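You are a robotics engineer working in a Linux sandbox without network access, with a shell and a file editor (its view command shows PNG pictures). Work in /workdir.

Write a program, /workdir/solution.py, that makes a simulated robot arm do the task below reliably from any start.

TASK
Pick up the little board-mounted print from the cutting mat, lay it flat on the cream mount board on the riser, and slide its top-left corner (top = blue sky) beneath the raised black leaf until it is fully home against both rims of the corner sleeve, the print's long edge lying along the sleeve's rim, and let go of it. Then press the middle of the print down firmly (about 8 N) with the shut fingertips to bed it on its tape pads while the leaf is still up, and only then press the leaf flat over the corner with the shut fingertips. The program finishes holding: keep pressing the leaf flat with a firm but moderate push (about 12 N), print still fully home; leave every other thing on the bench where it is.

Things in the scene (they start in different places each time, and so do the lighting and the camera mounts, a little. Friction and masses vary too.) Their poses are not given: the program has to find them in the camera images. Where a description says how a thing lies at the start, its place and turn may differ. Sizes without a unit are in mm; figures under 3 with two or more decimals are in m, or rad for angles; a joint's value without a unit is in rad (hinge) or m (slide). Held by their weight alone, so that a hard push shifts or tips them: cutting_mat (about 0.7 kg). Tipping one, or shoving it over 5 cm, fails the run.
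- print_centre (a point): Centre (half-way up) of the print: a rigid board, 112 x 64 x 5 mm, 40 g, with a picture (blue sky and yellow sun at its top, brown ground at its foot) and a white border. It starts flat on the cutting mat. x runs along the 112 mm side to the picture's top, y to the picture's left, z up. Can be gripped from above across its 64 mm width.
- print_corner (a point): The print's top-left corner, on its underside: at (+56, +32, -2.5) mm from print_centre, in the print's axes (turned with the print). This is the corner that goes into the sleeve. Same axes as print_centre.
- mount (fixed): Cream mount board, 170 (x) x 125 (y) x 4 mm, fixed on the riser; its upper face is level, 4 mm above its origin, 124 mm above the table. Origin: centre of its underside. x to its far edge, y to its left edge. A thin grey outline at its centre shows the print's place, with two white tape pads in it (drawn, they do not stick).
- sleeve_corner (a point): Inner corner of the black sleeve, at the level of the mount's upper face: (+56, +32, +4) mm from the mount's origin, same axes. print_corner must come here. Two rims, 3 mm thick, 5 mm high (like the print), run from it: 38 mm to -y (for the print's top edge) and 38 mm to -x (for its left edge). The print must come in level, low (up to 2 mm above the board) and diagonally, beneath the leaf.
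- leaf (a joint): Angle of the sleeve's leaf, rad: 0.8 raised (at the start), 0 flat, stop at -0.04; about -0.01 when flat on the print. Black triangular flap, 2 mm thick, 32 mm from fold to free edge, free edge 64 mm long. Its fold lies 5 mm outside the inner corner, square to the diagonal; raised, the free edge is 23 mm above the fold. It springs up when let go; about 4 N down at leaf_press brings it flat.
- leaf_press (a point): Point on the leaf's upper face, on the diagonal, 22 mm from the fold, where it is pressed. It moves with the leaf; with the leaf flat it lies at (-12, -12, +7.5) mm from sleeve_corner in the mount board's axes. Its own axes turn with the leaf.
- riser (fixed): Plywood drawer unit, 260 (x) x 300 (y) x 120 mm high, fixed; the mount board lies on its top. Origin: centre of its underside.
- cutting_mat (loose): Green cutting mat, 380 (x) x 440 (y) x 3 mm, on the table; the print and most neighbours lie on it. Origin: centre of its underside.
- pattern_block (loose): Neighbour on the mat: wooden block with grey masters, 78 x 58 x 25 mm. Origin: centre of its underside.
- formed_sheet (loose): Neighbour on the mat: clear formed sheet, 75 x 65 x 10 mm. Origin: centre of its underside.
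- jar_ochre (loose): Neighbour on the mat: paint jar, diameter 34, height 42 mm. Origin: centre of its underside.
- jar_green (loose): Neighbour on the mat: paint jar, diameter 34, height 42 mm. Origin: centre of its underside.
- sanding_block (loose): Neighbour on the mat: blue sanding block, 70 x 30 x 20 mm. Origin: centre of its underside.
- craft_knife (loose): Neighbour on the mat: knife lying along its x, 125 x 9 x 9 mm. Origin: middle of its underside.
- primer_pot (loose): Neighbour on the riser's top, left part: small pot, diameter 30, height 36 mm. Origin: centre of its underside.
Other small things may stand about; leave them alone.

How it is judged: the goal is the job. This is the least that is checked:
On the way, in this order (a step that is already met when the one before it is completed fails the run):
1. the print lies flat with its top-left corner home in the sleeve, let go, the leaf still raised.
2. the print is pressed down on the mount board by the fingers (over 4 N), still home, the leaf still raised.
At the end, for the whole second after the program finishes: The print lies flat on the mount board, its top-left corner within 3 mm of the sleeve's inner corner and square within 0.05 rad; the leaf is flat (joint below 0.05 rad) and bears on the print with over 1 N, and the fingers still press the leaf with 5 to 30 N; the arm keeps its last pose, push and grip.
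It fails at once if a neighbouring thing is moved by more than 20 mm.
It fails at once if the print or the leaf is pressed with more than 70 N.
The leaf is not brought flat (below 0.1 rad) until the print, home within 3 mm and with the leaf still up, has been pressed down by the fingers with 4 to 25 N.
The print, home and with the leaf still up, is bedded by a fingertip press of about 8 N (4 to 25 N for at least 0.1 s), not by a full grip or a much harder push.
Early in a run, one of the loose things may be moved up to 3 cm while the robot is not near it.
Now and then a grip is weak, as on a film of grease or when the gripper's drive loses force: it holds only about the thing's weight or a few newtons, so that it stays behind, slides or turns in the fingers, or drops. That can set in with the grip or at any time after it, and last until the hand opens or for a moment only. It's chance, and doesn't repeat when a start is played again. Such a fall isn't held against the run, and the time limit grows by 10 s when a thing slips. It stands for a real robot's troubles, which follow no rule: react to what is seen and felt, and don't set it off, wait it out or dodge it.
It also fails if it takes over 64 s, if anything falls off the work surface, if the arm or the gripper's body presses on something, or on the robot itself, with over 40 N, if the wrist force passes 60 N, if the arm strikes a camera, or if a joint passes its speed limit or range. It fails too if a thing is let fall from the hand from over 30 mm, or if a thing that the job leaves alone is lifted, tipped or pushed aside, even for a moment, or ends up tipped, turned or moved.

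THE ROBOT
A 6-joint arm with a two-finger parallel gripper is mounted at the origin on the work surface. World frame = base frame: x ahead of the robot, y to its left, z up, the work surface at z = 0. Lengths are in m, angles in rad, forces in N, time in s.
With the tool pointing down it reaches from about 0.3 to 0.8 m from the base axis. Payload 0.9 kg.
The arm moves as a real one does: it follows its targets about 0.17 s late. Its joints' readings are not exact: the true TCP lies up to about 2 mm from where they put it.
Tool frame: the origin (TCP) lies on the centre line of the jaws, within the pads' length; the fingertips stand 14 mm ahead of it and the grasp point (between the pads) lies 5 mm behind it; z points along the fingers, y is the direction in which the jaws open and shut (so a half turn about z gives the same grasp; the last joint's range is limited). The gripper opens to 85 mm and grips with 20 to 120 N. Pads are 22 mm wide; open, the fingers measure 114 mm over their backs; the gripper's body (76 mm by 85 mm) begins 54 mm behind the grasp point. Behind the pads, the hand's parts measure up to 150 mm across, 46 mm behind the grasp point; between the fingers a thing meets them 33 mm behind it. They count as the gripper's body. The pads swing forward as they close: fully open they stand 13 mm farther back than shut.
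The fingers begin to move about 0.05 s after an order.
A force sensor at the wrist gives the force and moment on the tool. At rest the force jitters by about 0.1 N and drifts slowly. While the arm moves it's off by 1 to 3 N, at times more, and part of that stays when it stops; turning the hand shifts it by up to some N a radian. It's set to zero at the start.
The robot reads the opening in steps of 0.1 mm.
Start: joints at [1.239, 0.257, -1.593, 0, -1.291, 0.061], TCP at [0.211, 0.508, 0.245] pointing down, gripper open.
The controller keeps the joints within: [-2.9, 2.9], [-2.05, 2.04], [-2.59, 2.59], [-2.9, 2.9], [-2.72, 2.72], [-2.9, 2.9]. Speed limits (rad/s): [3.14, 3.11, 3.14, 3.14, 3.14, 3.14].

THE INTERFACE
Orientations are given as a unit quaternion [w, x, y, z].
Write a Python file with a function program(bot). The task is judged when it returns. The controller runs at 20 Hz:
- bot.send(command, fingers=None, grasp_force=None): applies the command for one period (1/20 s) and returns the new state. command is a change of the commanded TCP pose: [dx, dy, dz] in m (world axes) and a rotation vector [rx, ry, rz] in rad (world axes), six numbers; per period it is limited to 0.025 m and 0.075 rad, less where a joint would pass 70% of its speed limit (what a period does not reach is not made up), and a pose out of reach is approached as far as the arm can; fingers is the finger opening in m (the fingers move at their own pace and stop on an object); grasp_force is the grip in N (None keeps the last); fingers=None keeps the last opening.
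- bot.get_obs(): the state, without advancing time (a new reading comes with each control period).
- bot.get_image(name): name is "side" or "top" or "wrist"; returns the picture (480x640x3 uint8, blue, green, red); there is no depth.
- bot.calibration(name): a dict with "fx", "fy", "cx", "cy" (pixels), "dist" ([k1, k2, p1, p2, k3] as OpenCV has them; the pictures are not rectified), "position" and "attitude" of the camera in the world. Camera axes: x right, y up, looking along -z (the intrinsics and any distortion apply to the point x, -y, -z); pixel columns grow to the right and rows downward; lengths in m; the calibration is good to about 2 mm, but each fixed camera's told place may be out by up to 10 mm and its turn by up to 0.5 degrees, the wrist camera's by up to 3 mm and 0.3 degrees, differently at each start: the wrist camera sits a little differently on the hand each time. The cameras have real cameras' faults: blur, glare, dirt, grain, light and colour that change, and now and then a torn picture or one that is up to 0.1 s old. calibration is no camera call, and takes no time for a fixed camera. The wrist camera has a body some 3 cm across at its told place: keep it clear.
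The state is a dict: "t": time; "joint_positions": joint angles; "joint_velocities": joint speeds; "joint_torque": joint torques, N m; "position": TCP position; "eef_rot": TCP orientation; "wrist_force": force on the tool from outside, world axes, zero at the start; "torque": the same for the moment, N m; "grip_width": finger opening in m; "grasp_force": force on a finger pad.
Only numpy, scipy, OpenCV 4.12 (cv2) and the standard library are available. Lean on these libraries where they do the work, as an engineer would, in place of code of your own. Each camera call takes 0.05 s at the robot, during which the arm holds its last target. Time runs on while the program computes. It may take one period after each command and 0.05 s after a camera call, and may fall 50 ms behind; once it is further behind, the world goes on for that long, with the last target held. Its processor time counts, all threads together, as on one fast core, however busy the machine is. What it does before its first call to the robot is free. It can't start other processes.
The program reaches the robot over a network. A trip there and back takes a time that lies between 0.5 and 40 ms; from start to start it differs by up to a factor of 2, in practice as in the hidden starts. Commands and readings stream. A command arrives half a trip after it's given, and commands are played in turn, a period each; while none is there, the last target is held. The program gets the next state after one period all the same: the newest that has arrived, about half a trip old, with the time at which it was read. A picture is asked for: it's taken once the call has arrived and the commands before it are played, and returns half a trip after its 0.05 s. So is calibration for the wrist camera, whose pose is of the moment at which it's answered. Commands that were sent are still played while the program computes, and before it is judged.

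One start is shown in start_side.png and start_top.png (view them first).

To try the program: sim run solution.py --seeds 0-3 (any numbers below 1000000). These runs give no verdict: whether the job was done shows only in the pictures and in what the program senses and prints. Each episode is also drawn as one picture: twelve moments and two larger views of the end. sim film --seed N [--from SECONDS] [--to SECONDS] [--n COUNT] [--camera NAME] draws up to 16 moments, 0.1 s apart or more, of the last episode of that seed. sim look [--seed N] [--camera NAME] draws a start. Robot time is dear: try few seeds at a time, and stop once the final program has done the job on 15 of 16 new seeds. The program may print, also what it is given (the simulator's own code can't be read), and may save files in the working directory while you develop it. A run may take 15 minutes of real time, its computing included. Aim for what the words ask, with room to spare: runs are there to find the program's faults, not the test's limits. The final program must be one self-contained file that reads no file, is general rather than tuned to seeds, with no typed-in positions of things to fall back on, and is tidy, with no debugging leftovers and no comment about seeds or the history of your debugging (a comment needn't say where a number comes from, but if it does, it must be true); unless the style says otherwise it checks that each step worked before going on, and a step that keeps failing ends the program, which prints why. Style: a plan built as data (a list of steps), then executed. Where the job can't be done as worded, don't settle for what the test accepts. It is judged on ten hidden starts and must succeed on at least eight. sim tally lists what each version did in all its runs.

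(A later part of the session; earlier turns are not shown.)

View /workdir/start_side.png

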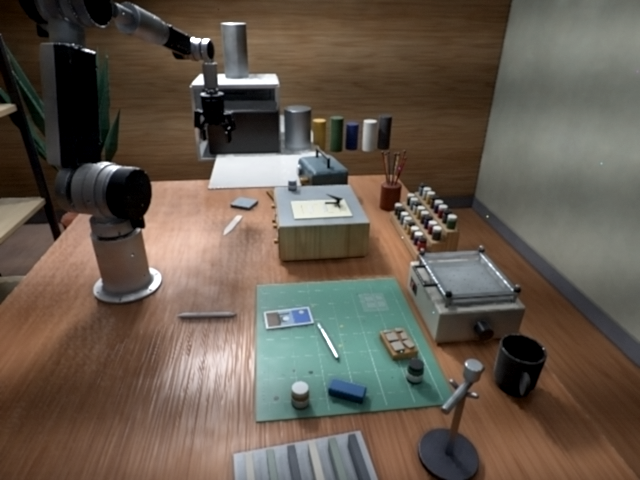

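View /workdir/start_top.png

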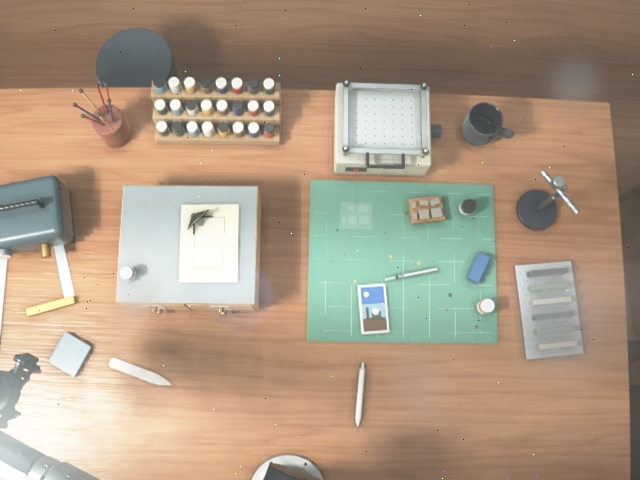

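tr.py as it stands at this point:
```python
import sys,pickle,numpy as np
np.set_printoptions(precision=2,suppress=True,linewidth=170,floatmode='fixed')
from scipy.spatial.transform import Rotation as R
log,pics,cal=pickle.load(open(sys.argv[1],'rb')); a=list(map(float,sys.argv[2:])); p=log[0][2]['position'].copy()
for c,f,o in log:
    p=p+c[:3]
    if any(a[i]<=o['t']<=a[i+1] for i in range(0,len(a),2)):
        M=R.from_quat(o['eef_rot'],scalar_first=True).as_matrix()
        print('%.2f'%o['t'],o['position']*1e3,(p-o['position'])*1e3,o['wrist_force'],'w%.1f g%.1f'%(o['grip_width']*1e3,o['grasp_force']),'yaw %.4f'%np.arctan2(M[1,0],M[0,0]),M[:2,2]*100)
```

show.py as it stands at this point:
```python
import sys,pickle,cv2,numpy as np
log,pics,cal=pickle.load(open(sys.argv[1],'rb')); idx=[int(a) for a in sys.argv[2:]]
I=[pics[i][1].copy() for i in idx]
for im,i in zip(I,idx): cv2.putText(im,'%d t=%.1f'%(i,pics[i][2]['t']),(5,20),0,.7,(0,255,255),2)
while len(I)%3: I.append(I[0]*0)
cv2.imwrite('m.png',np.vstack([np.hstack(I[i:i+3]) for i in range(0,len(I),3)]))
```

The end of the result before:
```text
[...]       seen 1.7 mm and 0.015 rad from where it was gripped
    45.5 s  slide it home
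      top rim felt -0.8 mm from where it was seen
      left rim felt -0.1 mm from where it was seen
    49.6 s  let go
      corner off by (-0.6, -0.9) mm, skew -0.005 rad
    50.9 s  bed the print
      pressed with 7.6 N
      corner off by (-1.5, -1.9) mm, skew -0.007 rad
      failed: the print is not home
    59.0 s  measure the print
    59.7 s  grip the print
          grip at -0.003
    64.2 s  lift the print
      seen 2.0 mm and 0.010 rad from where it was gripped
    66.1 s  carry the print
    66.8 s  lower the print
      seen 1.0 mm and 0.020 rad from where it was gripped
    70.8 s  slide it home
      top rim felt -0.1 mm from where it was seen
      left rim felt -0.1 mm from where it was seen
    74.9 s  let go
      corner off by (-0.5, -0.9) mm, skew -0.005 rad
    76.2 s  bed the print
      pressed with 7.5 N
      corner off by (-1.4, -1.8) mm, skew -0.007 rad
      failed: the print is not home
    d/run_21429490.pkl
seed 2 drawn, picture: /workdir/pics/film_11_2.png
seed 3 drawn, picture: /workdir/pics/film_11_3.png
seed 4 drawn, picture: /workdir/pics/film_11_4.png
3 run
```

```bash
cd /workdir; python3 tr.py d/run_21429490.pkl 29.3 32.3 53.0 58.4 | cut -c1-112 | awk 'NR%2'; echo; python3 tr.py d/run_21425320.pkl 18.4 22.8 | cut -c1-112 | awk 'NR%2'; python3 show.py d/run_21425320.pkl 7 8 9 10 2 1
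```

View /workdir/m.png

```text
29.32 [544.19 182.47 131.51] [2.80 2.00 0.37] [0.23 3.77 8.19] w63.9 g9.6 yaw -0.3882 [ 0.24 -0.07]
29.43 [545.86 183.13 131.50] [1.13 1.34 0.38] [0.62 4.55 8.88] w63.9 g10.0 yaw -0.3882 [ 0.25 -0.07]
29.52 [546.52 183.41 131.49] [0.47 1.06 0.40] [0.21 4.22 8.36] w63.9 g9.3 yaw -0.3881 [ 0.24 -0.07]
29.62 [546.73 183.50 131.50] [0.26 0.97 0.38] [0.26 4.39 8.12] w63.9 g9.1 yaw -0.3882 [ 0.24 -0.07]
29.73 [546.79 183.52 131.49] [0.20 0.95 0.39] [0.28 4.28 7.84] w63.9 g9.0 yaw -0.3882 [ 0.24 -0.07]
29.82 [546.82 183.53 131.50] [0.56 1.11 0.38] [0.27 4.27 7.74] w63.9 g9.0 yaw -0.3882 [ 0.24 -0.07]
29.93 [546.98 183.59 131.50] [0.80 1.21 0.38] [0.25 4.12 7.69] w63.9 g8.9 yaw -0.3882 [ 0.24 -0.07]
30.02 [547.28 183.72 131.50] [0.88 1.24 0.38] [0.32 3.98 7.87] w63.9 g9.0 yaw -0.3882 [ 0.24 -0.07]
30.12 [547.65 183.86 131.50] [0.90 1.27 0.38] [0.17 4.24 7.75] w63.9 g9.0 yaw -0.3882 [ 0.24 -0.07]
30.23 [548.04 184.01 131.51] [0.91 1.27 0.38] [0.46 4.46 7.86] w63.9 g9.0 yaw -0.3882 [ 0.24 -0.07]
30.32 [548.44 184.18 131.51] [0.90 1.27 0.38] [0.45 4.64 7.61] w63.9 g9.0 yaw -0.3882 [ 0.24 -0.07]
30.43 [548.82 184.33 131.50] [0.91 1.29 0.38] [0.62 4.52 7.45] w63.9 g9.0 yaw -0.3882 [ 0.24 -0.07]
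30.52 [549.22 184.50 131.50] [0.90 1.28 0.38] [0.58 4.54 7.75] w63.9 g9.0 yaw -0.3882 [ 0.24 -0.07]
30.62 [549.61 184.65 131.50] [0.90 1.29 0.38] [0.47 4.67 7.76] w63.9 g9.0 yaw -0.3882 [ 0.24 -0.07]
30.73 [550.01 184.81 131.50] [0.90 1.30 0.38] [0.55 4.84 7.83] w63.9 g9.0 yaw -0.3883 [ 0.24 -0.07]
30.82 [550.40 184.97 131.50] [0.90 1.30 0.38] [0.46 4.65 7.96] w63.9 g9.0 yaw -0.3883 [ 0.24 -0.07]
30.93 [550.80 185.12 131.51] [0.89 1.32 0.38] [0.45 4.63 7.86] w63.9 g9.0 yaw -0.3883 [ 0.24 -0.07]
31.02 [551.19 185.28 131.50] [0.89 1.32 0.38] [0.05 4.38 7.89] w63.9 g9.0 yaw -0.3883 [ 0.24 -0.07]
31.12 [551.37 185.33 131.50] [1.10 1.43 0.38] [-0.39  3.75  8.47] w63.9 g9.3 yaw -0.3884 [ 0.18 -0.10]
31.23 [551.65 185.31 131.49] [1.21 1.62 0.40] [-0.87  2.55  8.81] w63.9 g9.6 yaw -0.3883 [ 0.15 -0.15]
31.32 [551.91 185.34 131.49] [1.22 1.47 0.39] [-1.39  1.56  9.31] w63.9 g10.2 yaw -0.3882 [ 0.12 -0.19]
31.43 [552.17 185.39 131.46] [1.25 1.31 0.43] [-1.35  1.15  9.21] w63.9 g9.2 yaw -0.3881 [ 0.10 -0.22]
31.52 [552.27 185.42 131.72] [1.42 1.17 0.16] [-3.67  1.23 12.19] w63.1 g28.0 yaw -0.3881 [ 0.05 -0.25]
31.62 [552.29 185.42 131.73] [1.68 1.05 0.16] [-4.43  1.05 12.19] w63.1 g28.1 yaw -0.3881 [ 0.00 -0.26]
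31.73 [552.31 185.43 131.73] [1.80 0.99 0.16] [-5.38  1.00 12.67] w63.1 g28.7 yaw -0.3881 [-0.05 -0.29]
31.82 [552.33 185.44 131.74] [1.78 0.97 0.14] [-5.98  0.70 13.28] w63.1 g29.1 yaw -0.3881 [-0.10 -0.30]
31.93 [552.32 185.45 131.74] [1.79 0.97 0.14] [-6.26  0.61 13.30] w63.1 g29.2 yaw -0.3881 [-0.12 -0.31]
32.02 [552.27 185.45 130.90] [1.84 0.96 0.99] [ 0.52  4.76 -0.38] w72.3 g0.0 yaw -0.3879 [-0.20 -0.34]
32.12 [552.33 185.48 130.39] [1.78 0.94 1.50] [ 0.34  4.23 -0.31] w74.0 g0.0 yaw -0.3879 [-0.26 -0.36]
32.23 [553.18 185.82 131.05] [0.93 0.60 5.83] [ 0.59  4.33 -0.14] w74.0 g0.0 yaw -0.3879 [-0.11 -0.30]
53.02 [553.82 184.01 146.21] [-0.12 -0.24 -1.14] [1.03 4.49 0.07] w0.0 g0.0 yaw -0.3887 [ 0.10 -0.03]
53.12 [553.83 184.00 145.89] [-0.12 -0.23 -1.14] [0.99 4.47 0.07] w0.0 g0.0 yaw -0.3887 [ 0.10 -0.03]
53.23 [553.82 184.00 145.56] [-0.11 -0.23 -1.12] [1.03 4.40 0.01] w0.0 g0.0 yaw -0.3887 [ 0.10 -0.04]
53.33 [553.82 184.00 145.25] [-0.11 -0.24 -1.13] [1.01 4.43 0.14] w0.0 g0.0 yaw -0.3887 [ 0.10 -0.04]
53.42 [553.82 184.00 144.94] [-0.12 -0.24 -1.12] [1.28 4.43 0.15] w0.0 g0.0 yaw -0.3887 [ 0.10 -0.04]
53.52 [553.83 184.00 144.63] [-0.12 -0.24 -1.13] [1.24 4.49 0.49] w0.0 g0.0 yaw -0.3888 [ 0.10 -0.03]
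53.62 [553.83 184.00 144.32] [-0.12 -0.23 -1.12] [1.31 4.55 0.38] w0.0 g0.0 yaw -0.3887 [ 0.10 -0.04]
53.73 [553.82 184.00 144.01] [-0.12 -0.23 -1.12] [1.22 4.66 0.06] w0.0 g0.0 yaw -0.3887 [ 0.10 -0.03]
53.83 [553.82 184.00 143.71] [-0.12 -0.23 -1.13] [1.04 4.68 0.10] w0.0 g0.0 yaw -0.3887 [ 0.10 -0.03]
53.92 [553.82 184.00 143.40] [-0.11 -0.23 -1.13] [1.16 4.58 0.13] w0.0 g0.0 yaw -0.3887 [ 0.10 -0.03]
54.02 [553.83 184.00 143.09] [-0.13 -0.23 -1.14] [1.11 4.46 0.18] w0.0 g0.0 yaw -0.3887 [ 0.10 -0.04]
54.12 [553.82 184.00 142.77] [-0.12 -0.24 -1.13] [0.93 4.51 0.02] w0.0 g0.0 yaw -0.3887 [ 0.10 -0.04]
54.23 [553.83 184.00 142.55] [-0.12 -0.23 -1.23] [0.49 4.66 2.87] w0.0 g1.4 yaw -0.3888 [ 0.10 -0.04]
54.33 [553.86 184.02 142.54] [-0.16 -0.25 -1.43] [-0.07  4.33  2.83] w0.0 g1.4 yaw -0.3887 [ 0.11 -0.03]
54.42 [553.87 184.02 142.52] [-0.17 -0.25 -1.61] [-0.98  4.24  5.66] w0.0 g2.8 yaw -0.3887 [ 0.12 -0.03]
54.52 [553.87 184.02 142.52] [-0.22 -0.25 -1.68] [-1.59  4.19  6.89] w0.0 g3.5 yaw -0.3887 [ 0.13 -0.03]
54.62 [553.88 184.02 142.51] [-0.29 -0.25 -1.71] [-1.84  4.18  7.93] w0.0 g3.9 yaw -0.3887 [ 0.13 -0.02]
54.73 [553.88 184.03 142.51] [-0.38 -0.26 -1.70] [-2.00  4.23  8.89] w0.0 g4.4 yaw -0.3887 [ 0.13 -0.02]
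54.83 [553.89 184.02 142.51] [-0.49 -0.26 -1.65] [-2.15  4.24  9.66] w0.0 g4.8 yaw -0.3889 [ 0.14 -0.02]
54.92 [553.88 184.03 142.49] [-0.59 -0.26 -1.56] [-2.21  4.22 10.48] w0.0 g5.2 yaw -0.3888 [ 0.14 -0.02]
55.02 [553.88 184.03 142.49] [-0.69 -0.26 -1.45] [-2.10  4.30 11.05] w0.0 g5.5 yaw -0.3888 [ 0.14 -0.02]
55.12 [553.87 184.02 142.49] [-0.78 -0.25 -1.32] [-1.97  4.34 11.62] w0.0 g5.8 yaw -0.3890 [ 0.14 -0.02]
55.23 [553.87 184.02 142.48] [-0.87 -0.25 -1.16] [-1.79  4.48 11.95] w0.0 g6.0 yaw -0.3890 [ 0.14 -0.02]
55.33 [553.87 184.02 142.49] [-0.95 -0.26 -1.00] [-1.69  4.50 12.27] w0.0 g6.1 yaw -0.3891 [ 0.14 -0.02]
55.42 [553.87 184.01 142.49] [-1.02 -0.25 -0.83] [-1.62  4.59 12.38] w0.0 g6.2 yaw -0.3891 [ 0.14 -0.02]
55.52 [553.87 184.02 142.48] [-1.09 -0.25 -0.65] [-1.55  4.58 12.56] w0.0 g6.3 yaw -0.3891 [ 0.14 -0.02]
55.62 [553.87 184.02 142.48] [-1.15 -0.26 -0.46] [-1.41  4.59 12.61] w0.0 g6.3 yaw -0.3893 [ 0.14 -0.02]
55.73 [553.87 184.02 142.48] [-1.21 -0.25 -0.28] [-1.38  4.61 12.69] w0.0 g6.3 yaw -0.3893 [ 0.14 -0.02]
55.83 [553.87 184.02 142.48] [-1.27 -0.25 -0.08] [-1.36  4.68 12.68] w0.0 g6.3 yaw -0.3893 [ 0.14 -0.02]
55.92 [553.87 184.02 142.48] [-1.32 -0.25  0.10] [-1.38  4.71 12.85] w0.0 g6.4 yaw -0.3894 [ 0.14 -0.02]
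56.02 [553.87 184.02 142.48] [-1.37 -0.25  0.29] [-1.42  4.64 12.66] w0.0 g6.4 yaw -0.3894 [ 0.14 -0.02]
56.12 [553.87 184.01 142.48] [-1.44 -0.25  0.49] [-1.28  4.59 12.74] w0.0 g6.4 yaw -0.3894 [ 0.14 -0.02]
56.23 [553.87 184.01 142.48] [-1.48 -0.24  0.68] [-1.35  4.66 12.65] w0.0 g6.4 yaw -0.3894 [ 0.14 -0.02]
56.33 [553.87 184.02 142.49] [-1.54 -0.25  0.86] [-1.38  4.61 12.73] w0.0 g6.4 yaw -0.3896 [ 0.14 -0.02]
56.42 [553.87 184.01 142.48] [-1.59 -0.25  1.05] [-1.36  4.61 12.79] w0.0 g6.4 yaw -0.3896 [ 0.14 -0.02]
56.52 [553.87 184.02 142.48] [-1.64 -0.25  1.24] [-1.41  4.57 12.78] w0.0 g6.4 yaw -0.3896 [ 0.14 -0.02]
56.62 [553.87 184.02 142.48] [-1.70 -0.25  1.44] [-1.33  4.56 12.74] w0.0 g6.4 yaw -0.3895 [ 0.14 -0.02]
56.73 [553.86 184.01 142.50] [-1.73 -0.24  1.58] [0.66 4.94 9.85] w0.0 g4.9 yaw -0.3897 [ 0.15 -0.02]
56.83 [553.84 184.00 142.51] [-1.71 -0.23  1.63] [1.40 5.14 8.33] w0.0 g4.2 yaw -0.3897 [ 0.15 -0.02]
56.92 [553.84 184.00 142.51] [-1.71 -0.23  1.63] [1.77 5.13 7.70] w0.0 g3.9 yaw -0.3897 [ 0.15 -0.01]
57.02 [553.84 183.99 142.52] [-1.71 -0.23  1.62] [1.85 5.25 7.59] w0.0 g3.8 yaw -0.3897 [ 0.15 -0.02]
57.12 [553.84 184.00 142.51] [-1.72 -0.24  1.60] [1.96 5.24 7.59] w0.0 g3.8 yaw -0.3897 [ 0.15 -0.02]
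57.23 [553.84 184.00 142.52] [-0.87 -0.22  2.71] [1.85 5.21 7.66] w0.0 g3.8 yaw -0.3897 [ 0.15 -0.02]
57.33 [553.84 184.01 142.51] [-0.02 -0.21  3.83] [1.91 5.14 7.63] w0.0 g3.8 yaw -0.3897 [ 0.15 -0.02]
57.42 [553.69 183.94 142.52] [ 0.97 -0.13  4.93] [2.82 5.15 6.82] w0.0 g3.5 yaw -0.3897 [ 0.10 -0.04]
57.52 [552.67 183.55 142.61] [2.84 0.27 5.95] [ 1.01  4.60 -0.26] w0.0 g0.0 yaw -0.3897 [-0.28 -0.18]
57.62 [553.05 183.70 144.16] [ 2.55  0.19 12.43] [ 0.88  4.33 -0.49] w0.0 g0.0 yaw -0.3892 [-0.39 -0.23]
57.73 [553.72 183.96 148.04] [ 0.89  0.11 30.96] [ 0.85  4.89 -1.28] w0.0 g0.0 yaw -0.3887 [-0.51 -0.28]
57.83 [554.11 184.11 162.01] [ 0.50 -0.05 16.98] [ 1.57  4.14 -1.16] w2.4 g0.0 yaw -0.3887 [-0.42 -0.24]
57.92 [555.49 184.66 174.68] [-0.89 -0.59  4.31] [1.97 3.40 0.99] w17.0 g0.0 yaw -0.3887 [0.29 0.04]
58.02 [555.13 184.52 178.43] [-0.52 -0.45  0.56] [1.23 4.68 0.19] w32.0 g0.0 yaw -0.3887 [0.29 0.04]
58.12 [554.63 184.32 178.77] [-0.03 -0.26  0.22] [ 0.95  4.39 -0.07] w47.0 g0.0 yaw -0.3887 [ 0.10 -0.03]
58.23 [554.56 184.28 178.95] [ 0.04 -0.21  0.04] [ 0.92  4.47 -0.21] w61.7 g0.0 yaw -0.3887 [ 0.05 -0.06]
58.33 [554.60 184.30 179.10] [ 0.00 -0.24 -0.10] [ 1.11  4.38 -0.11] w73.7 g0.0 yaw -0.3887 [ 0.05 -0.06]

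18.42 [495.29 176.87 132.77] [-0.39 -0.39  2.17] [-0.87 -0.45  7.24] w62.8 g28.2 yaw -0.4729 [ 0.13 -0.03]
18.52 [495.29 176.87 132.77] [-0.39 -0.38  2.17] [-0.86 -0.29  7.24] w62.8 g28.2 yaw -0.4729 [ 0.13 -0.03]
18.62 [495.29 176.86 132.77] [-0.39 -0.38  2.17] [-0.87 -0.39  7.24] w62.8 g28.2 yaw -0.4729 [ 0.13 -0.03]
18.72 [495.29 176.87 132.77] [-0.39 -0.38  2.17] [-0.80 -0.32  7.23] w62.8 g28.2 yaw -0.4729 [ 0.13 -0.03]
18.82 [495.29 176.86 132.77] [-0.39 -0.37  2.17] [-0.77 -0.35  7.25] w62.8 g28.2 yaw -0.4729 [ 0.13 -0.03]
18.92 [495.29 176.87 132.77] [-0.39 -0.39  2.18] [-0.85 -0.34  7.29] w62.8 g28.2 yaw -0.4729 [ 0.13 -0.03]
19.02 [495.29 176.87 132.77] [-0.39 -0.38  0.37] [-0.83 -0.32  7.22] w62.8 g28.2 yaw -0.4729 [ 0.13 -0.03]
19.12 [495.30 176.87 132.78] [-0.39 -0.38  0.37] [-0.83 -0.35  7.28] w62.8 g28.2 yaw -0.4729 [ 0.13 -0.03]
19.22 [495.29 176.87 132.77] [-0.38 -0.38  0.38] [-0.82 -0.35  7.17] w62.8 g28.2 yaw -0.4729 [ 0.13 -0.03]
19.40 [495.29 176.87 132.76] [1.39 0.22 0.38] [-0.79 -0.35  7.33] w62.8 g28.2 yaw -0.4729 [ 0.13 -0.03]
19.50 [495.29 176.87 132.77] [3.76 1.01 0.37] [-1.01 -0.46  7.01] w62.8 g28.2 yaw -0.4729 [ 0.13 -0.03]
19.60 [496.02 177.19 132.75] [5.39 1.49 0.39] [-4.65 -1.97  8.69] w62.8 g28.4 yaw -0.4729 [ 0.08 -0.05]
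19.70 [498.04 178.06 132.75] [5.74 1.42 0.39] [-4.63 -1.96  9.10] w62.8 g28.4 yaw -0.4729 [ 0.08 -0.05]
19.80 [500.27 179.01 132.74] [5.87 1.26 0.40] [-4.42 -1.85  9.49] w62.8 g28.4 yaw -0.4729 [ 0.08 -0.05]
19.90 [502.55 180.00 132.74] [5.96 1.07 0.40] [-4.94 -1.52  9.16] w62.8 g28.4 yaw -0.4729 [ 0.08 -0.05]
20.00 [504.84 180.98 132.74] [6.03 0.88 0.40] [-4.64 -2.21  9.19] w62.8 g28.4 yaw -0.4726 [ 0.08 -0.05]
20.10 [507.13 181.97 132.74] [6.10 0.69 0.40] [-4.73 -1.85  9.13] w62.8 g28.4 yaw -0.4723 [ 0.08 -0.05]
20.20 [509.44 182.96 132.76] [6.16 0.49 0.38] [-4.54 -1.44  9.19] w62.8 g28.4 yaw -0.4719 [ 0.08 -0.05]
20.30 [511.74 183.95 132.76] [6.23 0.30 0.38] [-4.52 -1.99  9.26] w62.8 g28.4 yaw -0.4715 [ 0.08 -0.05]
20.40 [514.04 184.94 132.76] [6.30 0.11 0.38] [-4.14 -1.80  9.15] w62.8 g28.4 yaw -0.4712 [ 0.09 -0.05]
20.50 [516.32 185.92 132.76] [ 4.60 -0.68  0.38] [-4.51 -1.49  9.33] w62.8 g28.5 yaw -0.4708 [ 0.08 -0.05]
20.60 [518.08 186.69 132.75] [ 2.84 -1.45  0.39] [-4.46 -1.65 10.16] w62.8 g28.5 yaw -0.4706 [ 0.08 -0.05]
20.70 [518.83 187.00 132.76] [ 2.09 -1.76  0.39] [-4.42 -1.65  9.81] w62.8 g28.5 yaw -0.4704 [ 0.08 -0.05]
20.80 [519.06 187.11 132.76] [ 1.86 -1.87  0.38] [-4.57 -1.90  9.60] w62.8 g28.5 yaw -0.4704 [ 0.08 -0.05]
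20.90 [519.14 187.14 132.76] [ 1.78 -1.90  0.38] [-4.63 -2.05  9.48] w62.8 g28.5 yaw -0.4704 [ 0.08 -0.05]
21.00 [519.17 187.16 132.76] [ 1.96 -1.85  0.38] [-4.53 -1.87  9.41] w62.8 g28.5 yaw -0.4704 [ 0.08 -0.05]
21.10 [519.17 187.16 132.76] [ 2.35 -1.73  0.38] [-4.75 -1.87  9.43] w62.8 g28.5 yaw -0.4703 [ 0.07 -0.05]
21.20 [519.44 187.27 132.76] [ 2.49 -1.71  0.38] [-4.80 -1.84  9.24] w62.8 g28.4 yaw -0.4703 [ 0.08 -0.05]
21.30 [519.87 187.45 132.77] [ 2.47 -1.75  0.37] [-4.52 -1.54  9.15] w62.8 g28.4 yaw -0.4703 [ 0.11 -0.04]
21.40 [520.16 187.58 132.76] [ 2.58 -1.75  0.38] [-4.53 -1.87  9.11] w62.8 g28.4 yaw -0.4702 [ 0.08 -0.05]
21.50 [520.57 187.75 132.77] [ 2.58 -1.79  0.37] [-4.35 -1.80  9.30] w62.8 g28.4 yaw -0.4701 [ 0.09 -0.05]
21.60 [520.94 187.92 132.77] [ 2.61 -1.83  0.37] [-4.89 -2.08  9.55] w62.8 g28.5 yaw -0.4701 [ 0.08 -0.05]
21.70 [521.00 187.94 132.76] [ 2.95 -1.72  0.38] [-6.01 -2.86 10.89] w62.8 g28.6 yaw -0.4701 [-0.01 -0.09]
21.80 [521.05 187.95 132.73] [ 3.24 -1.73  0.41] [-7.30 -3.56 11.70] w62.8 g28.7 yaw -0.4702 [-0.11 -0.13]
21.90 [521.10 187.98 132.73] [ 3.46 -1.89  0.41] [-8.32 -4.39 12.69] w62.8 g28.8 yaw -0.4702 [-0.20 -0.17]
22.00 [521.22 187.94 132.73] [ 3.60 -2.00  0.41] [-8.90 -4.03 12.89] w62.8 g28.8 yaw -0.4704 [-0.24 -0.19]
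22.10 [521.48 187.83 132.73] [ 3.61 -2.02  0.41] [-9.07 -3.98 12.95] w62.8 g28.8 yaw -0.4705 [-0.25 -0.19]
22.20 [521.74 187.69 132.73] [ 3.34 -1.88  0.41] [-9.24 -3.74 13.13] w62.8 g28.8 yaw -0.4705 [-0.25 -0.19]
22.30 [521.91 187.61 132.73] [ 3.18 -1.80  0.42] [-9.07 -3.70 13.11] w62.8 g28.8 yaw -0.4706 [-0.25 -0.19]
22.40 [521.94 187.54 132.51] [ 3.15 -1.73  0.63] [-3.66 -2.53 -0.49] w64.3 g0.2 yaw -0.4702 [-0.27 -0.19]
22.50 [522.14 187.53 131.75] [ 2.95 -1.72  1.39] [-2.65 -1.16 -0.32] w73.9 g0.0 yaw -0.4695 [-0.30 -0.20]
22.60 [522.97 187.11 131.99] [ 2.12 -1.31  3.65] [-2.41 -1.55 -0.20] w74.0 g0.0 yaw -0.4704 [-0.22 -0.17]
22.70 [524.21 186.81 132.82] [ 0.88 -1.00  7.82] [-2.42 -0.81  0.28] w74.0 g0.0 yaw -0.4715 [-0.03 -0.09]
22.80 [524.81 186.49 134.33] [ 0.30 -0.65 12.79] [-2.62 -0.97 -0.21] w74.0 g0.0 yaw -0.4723 [-0.13 -0.13]
```

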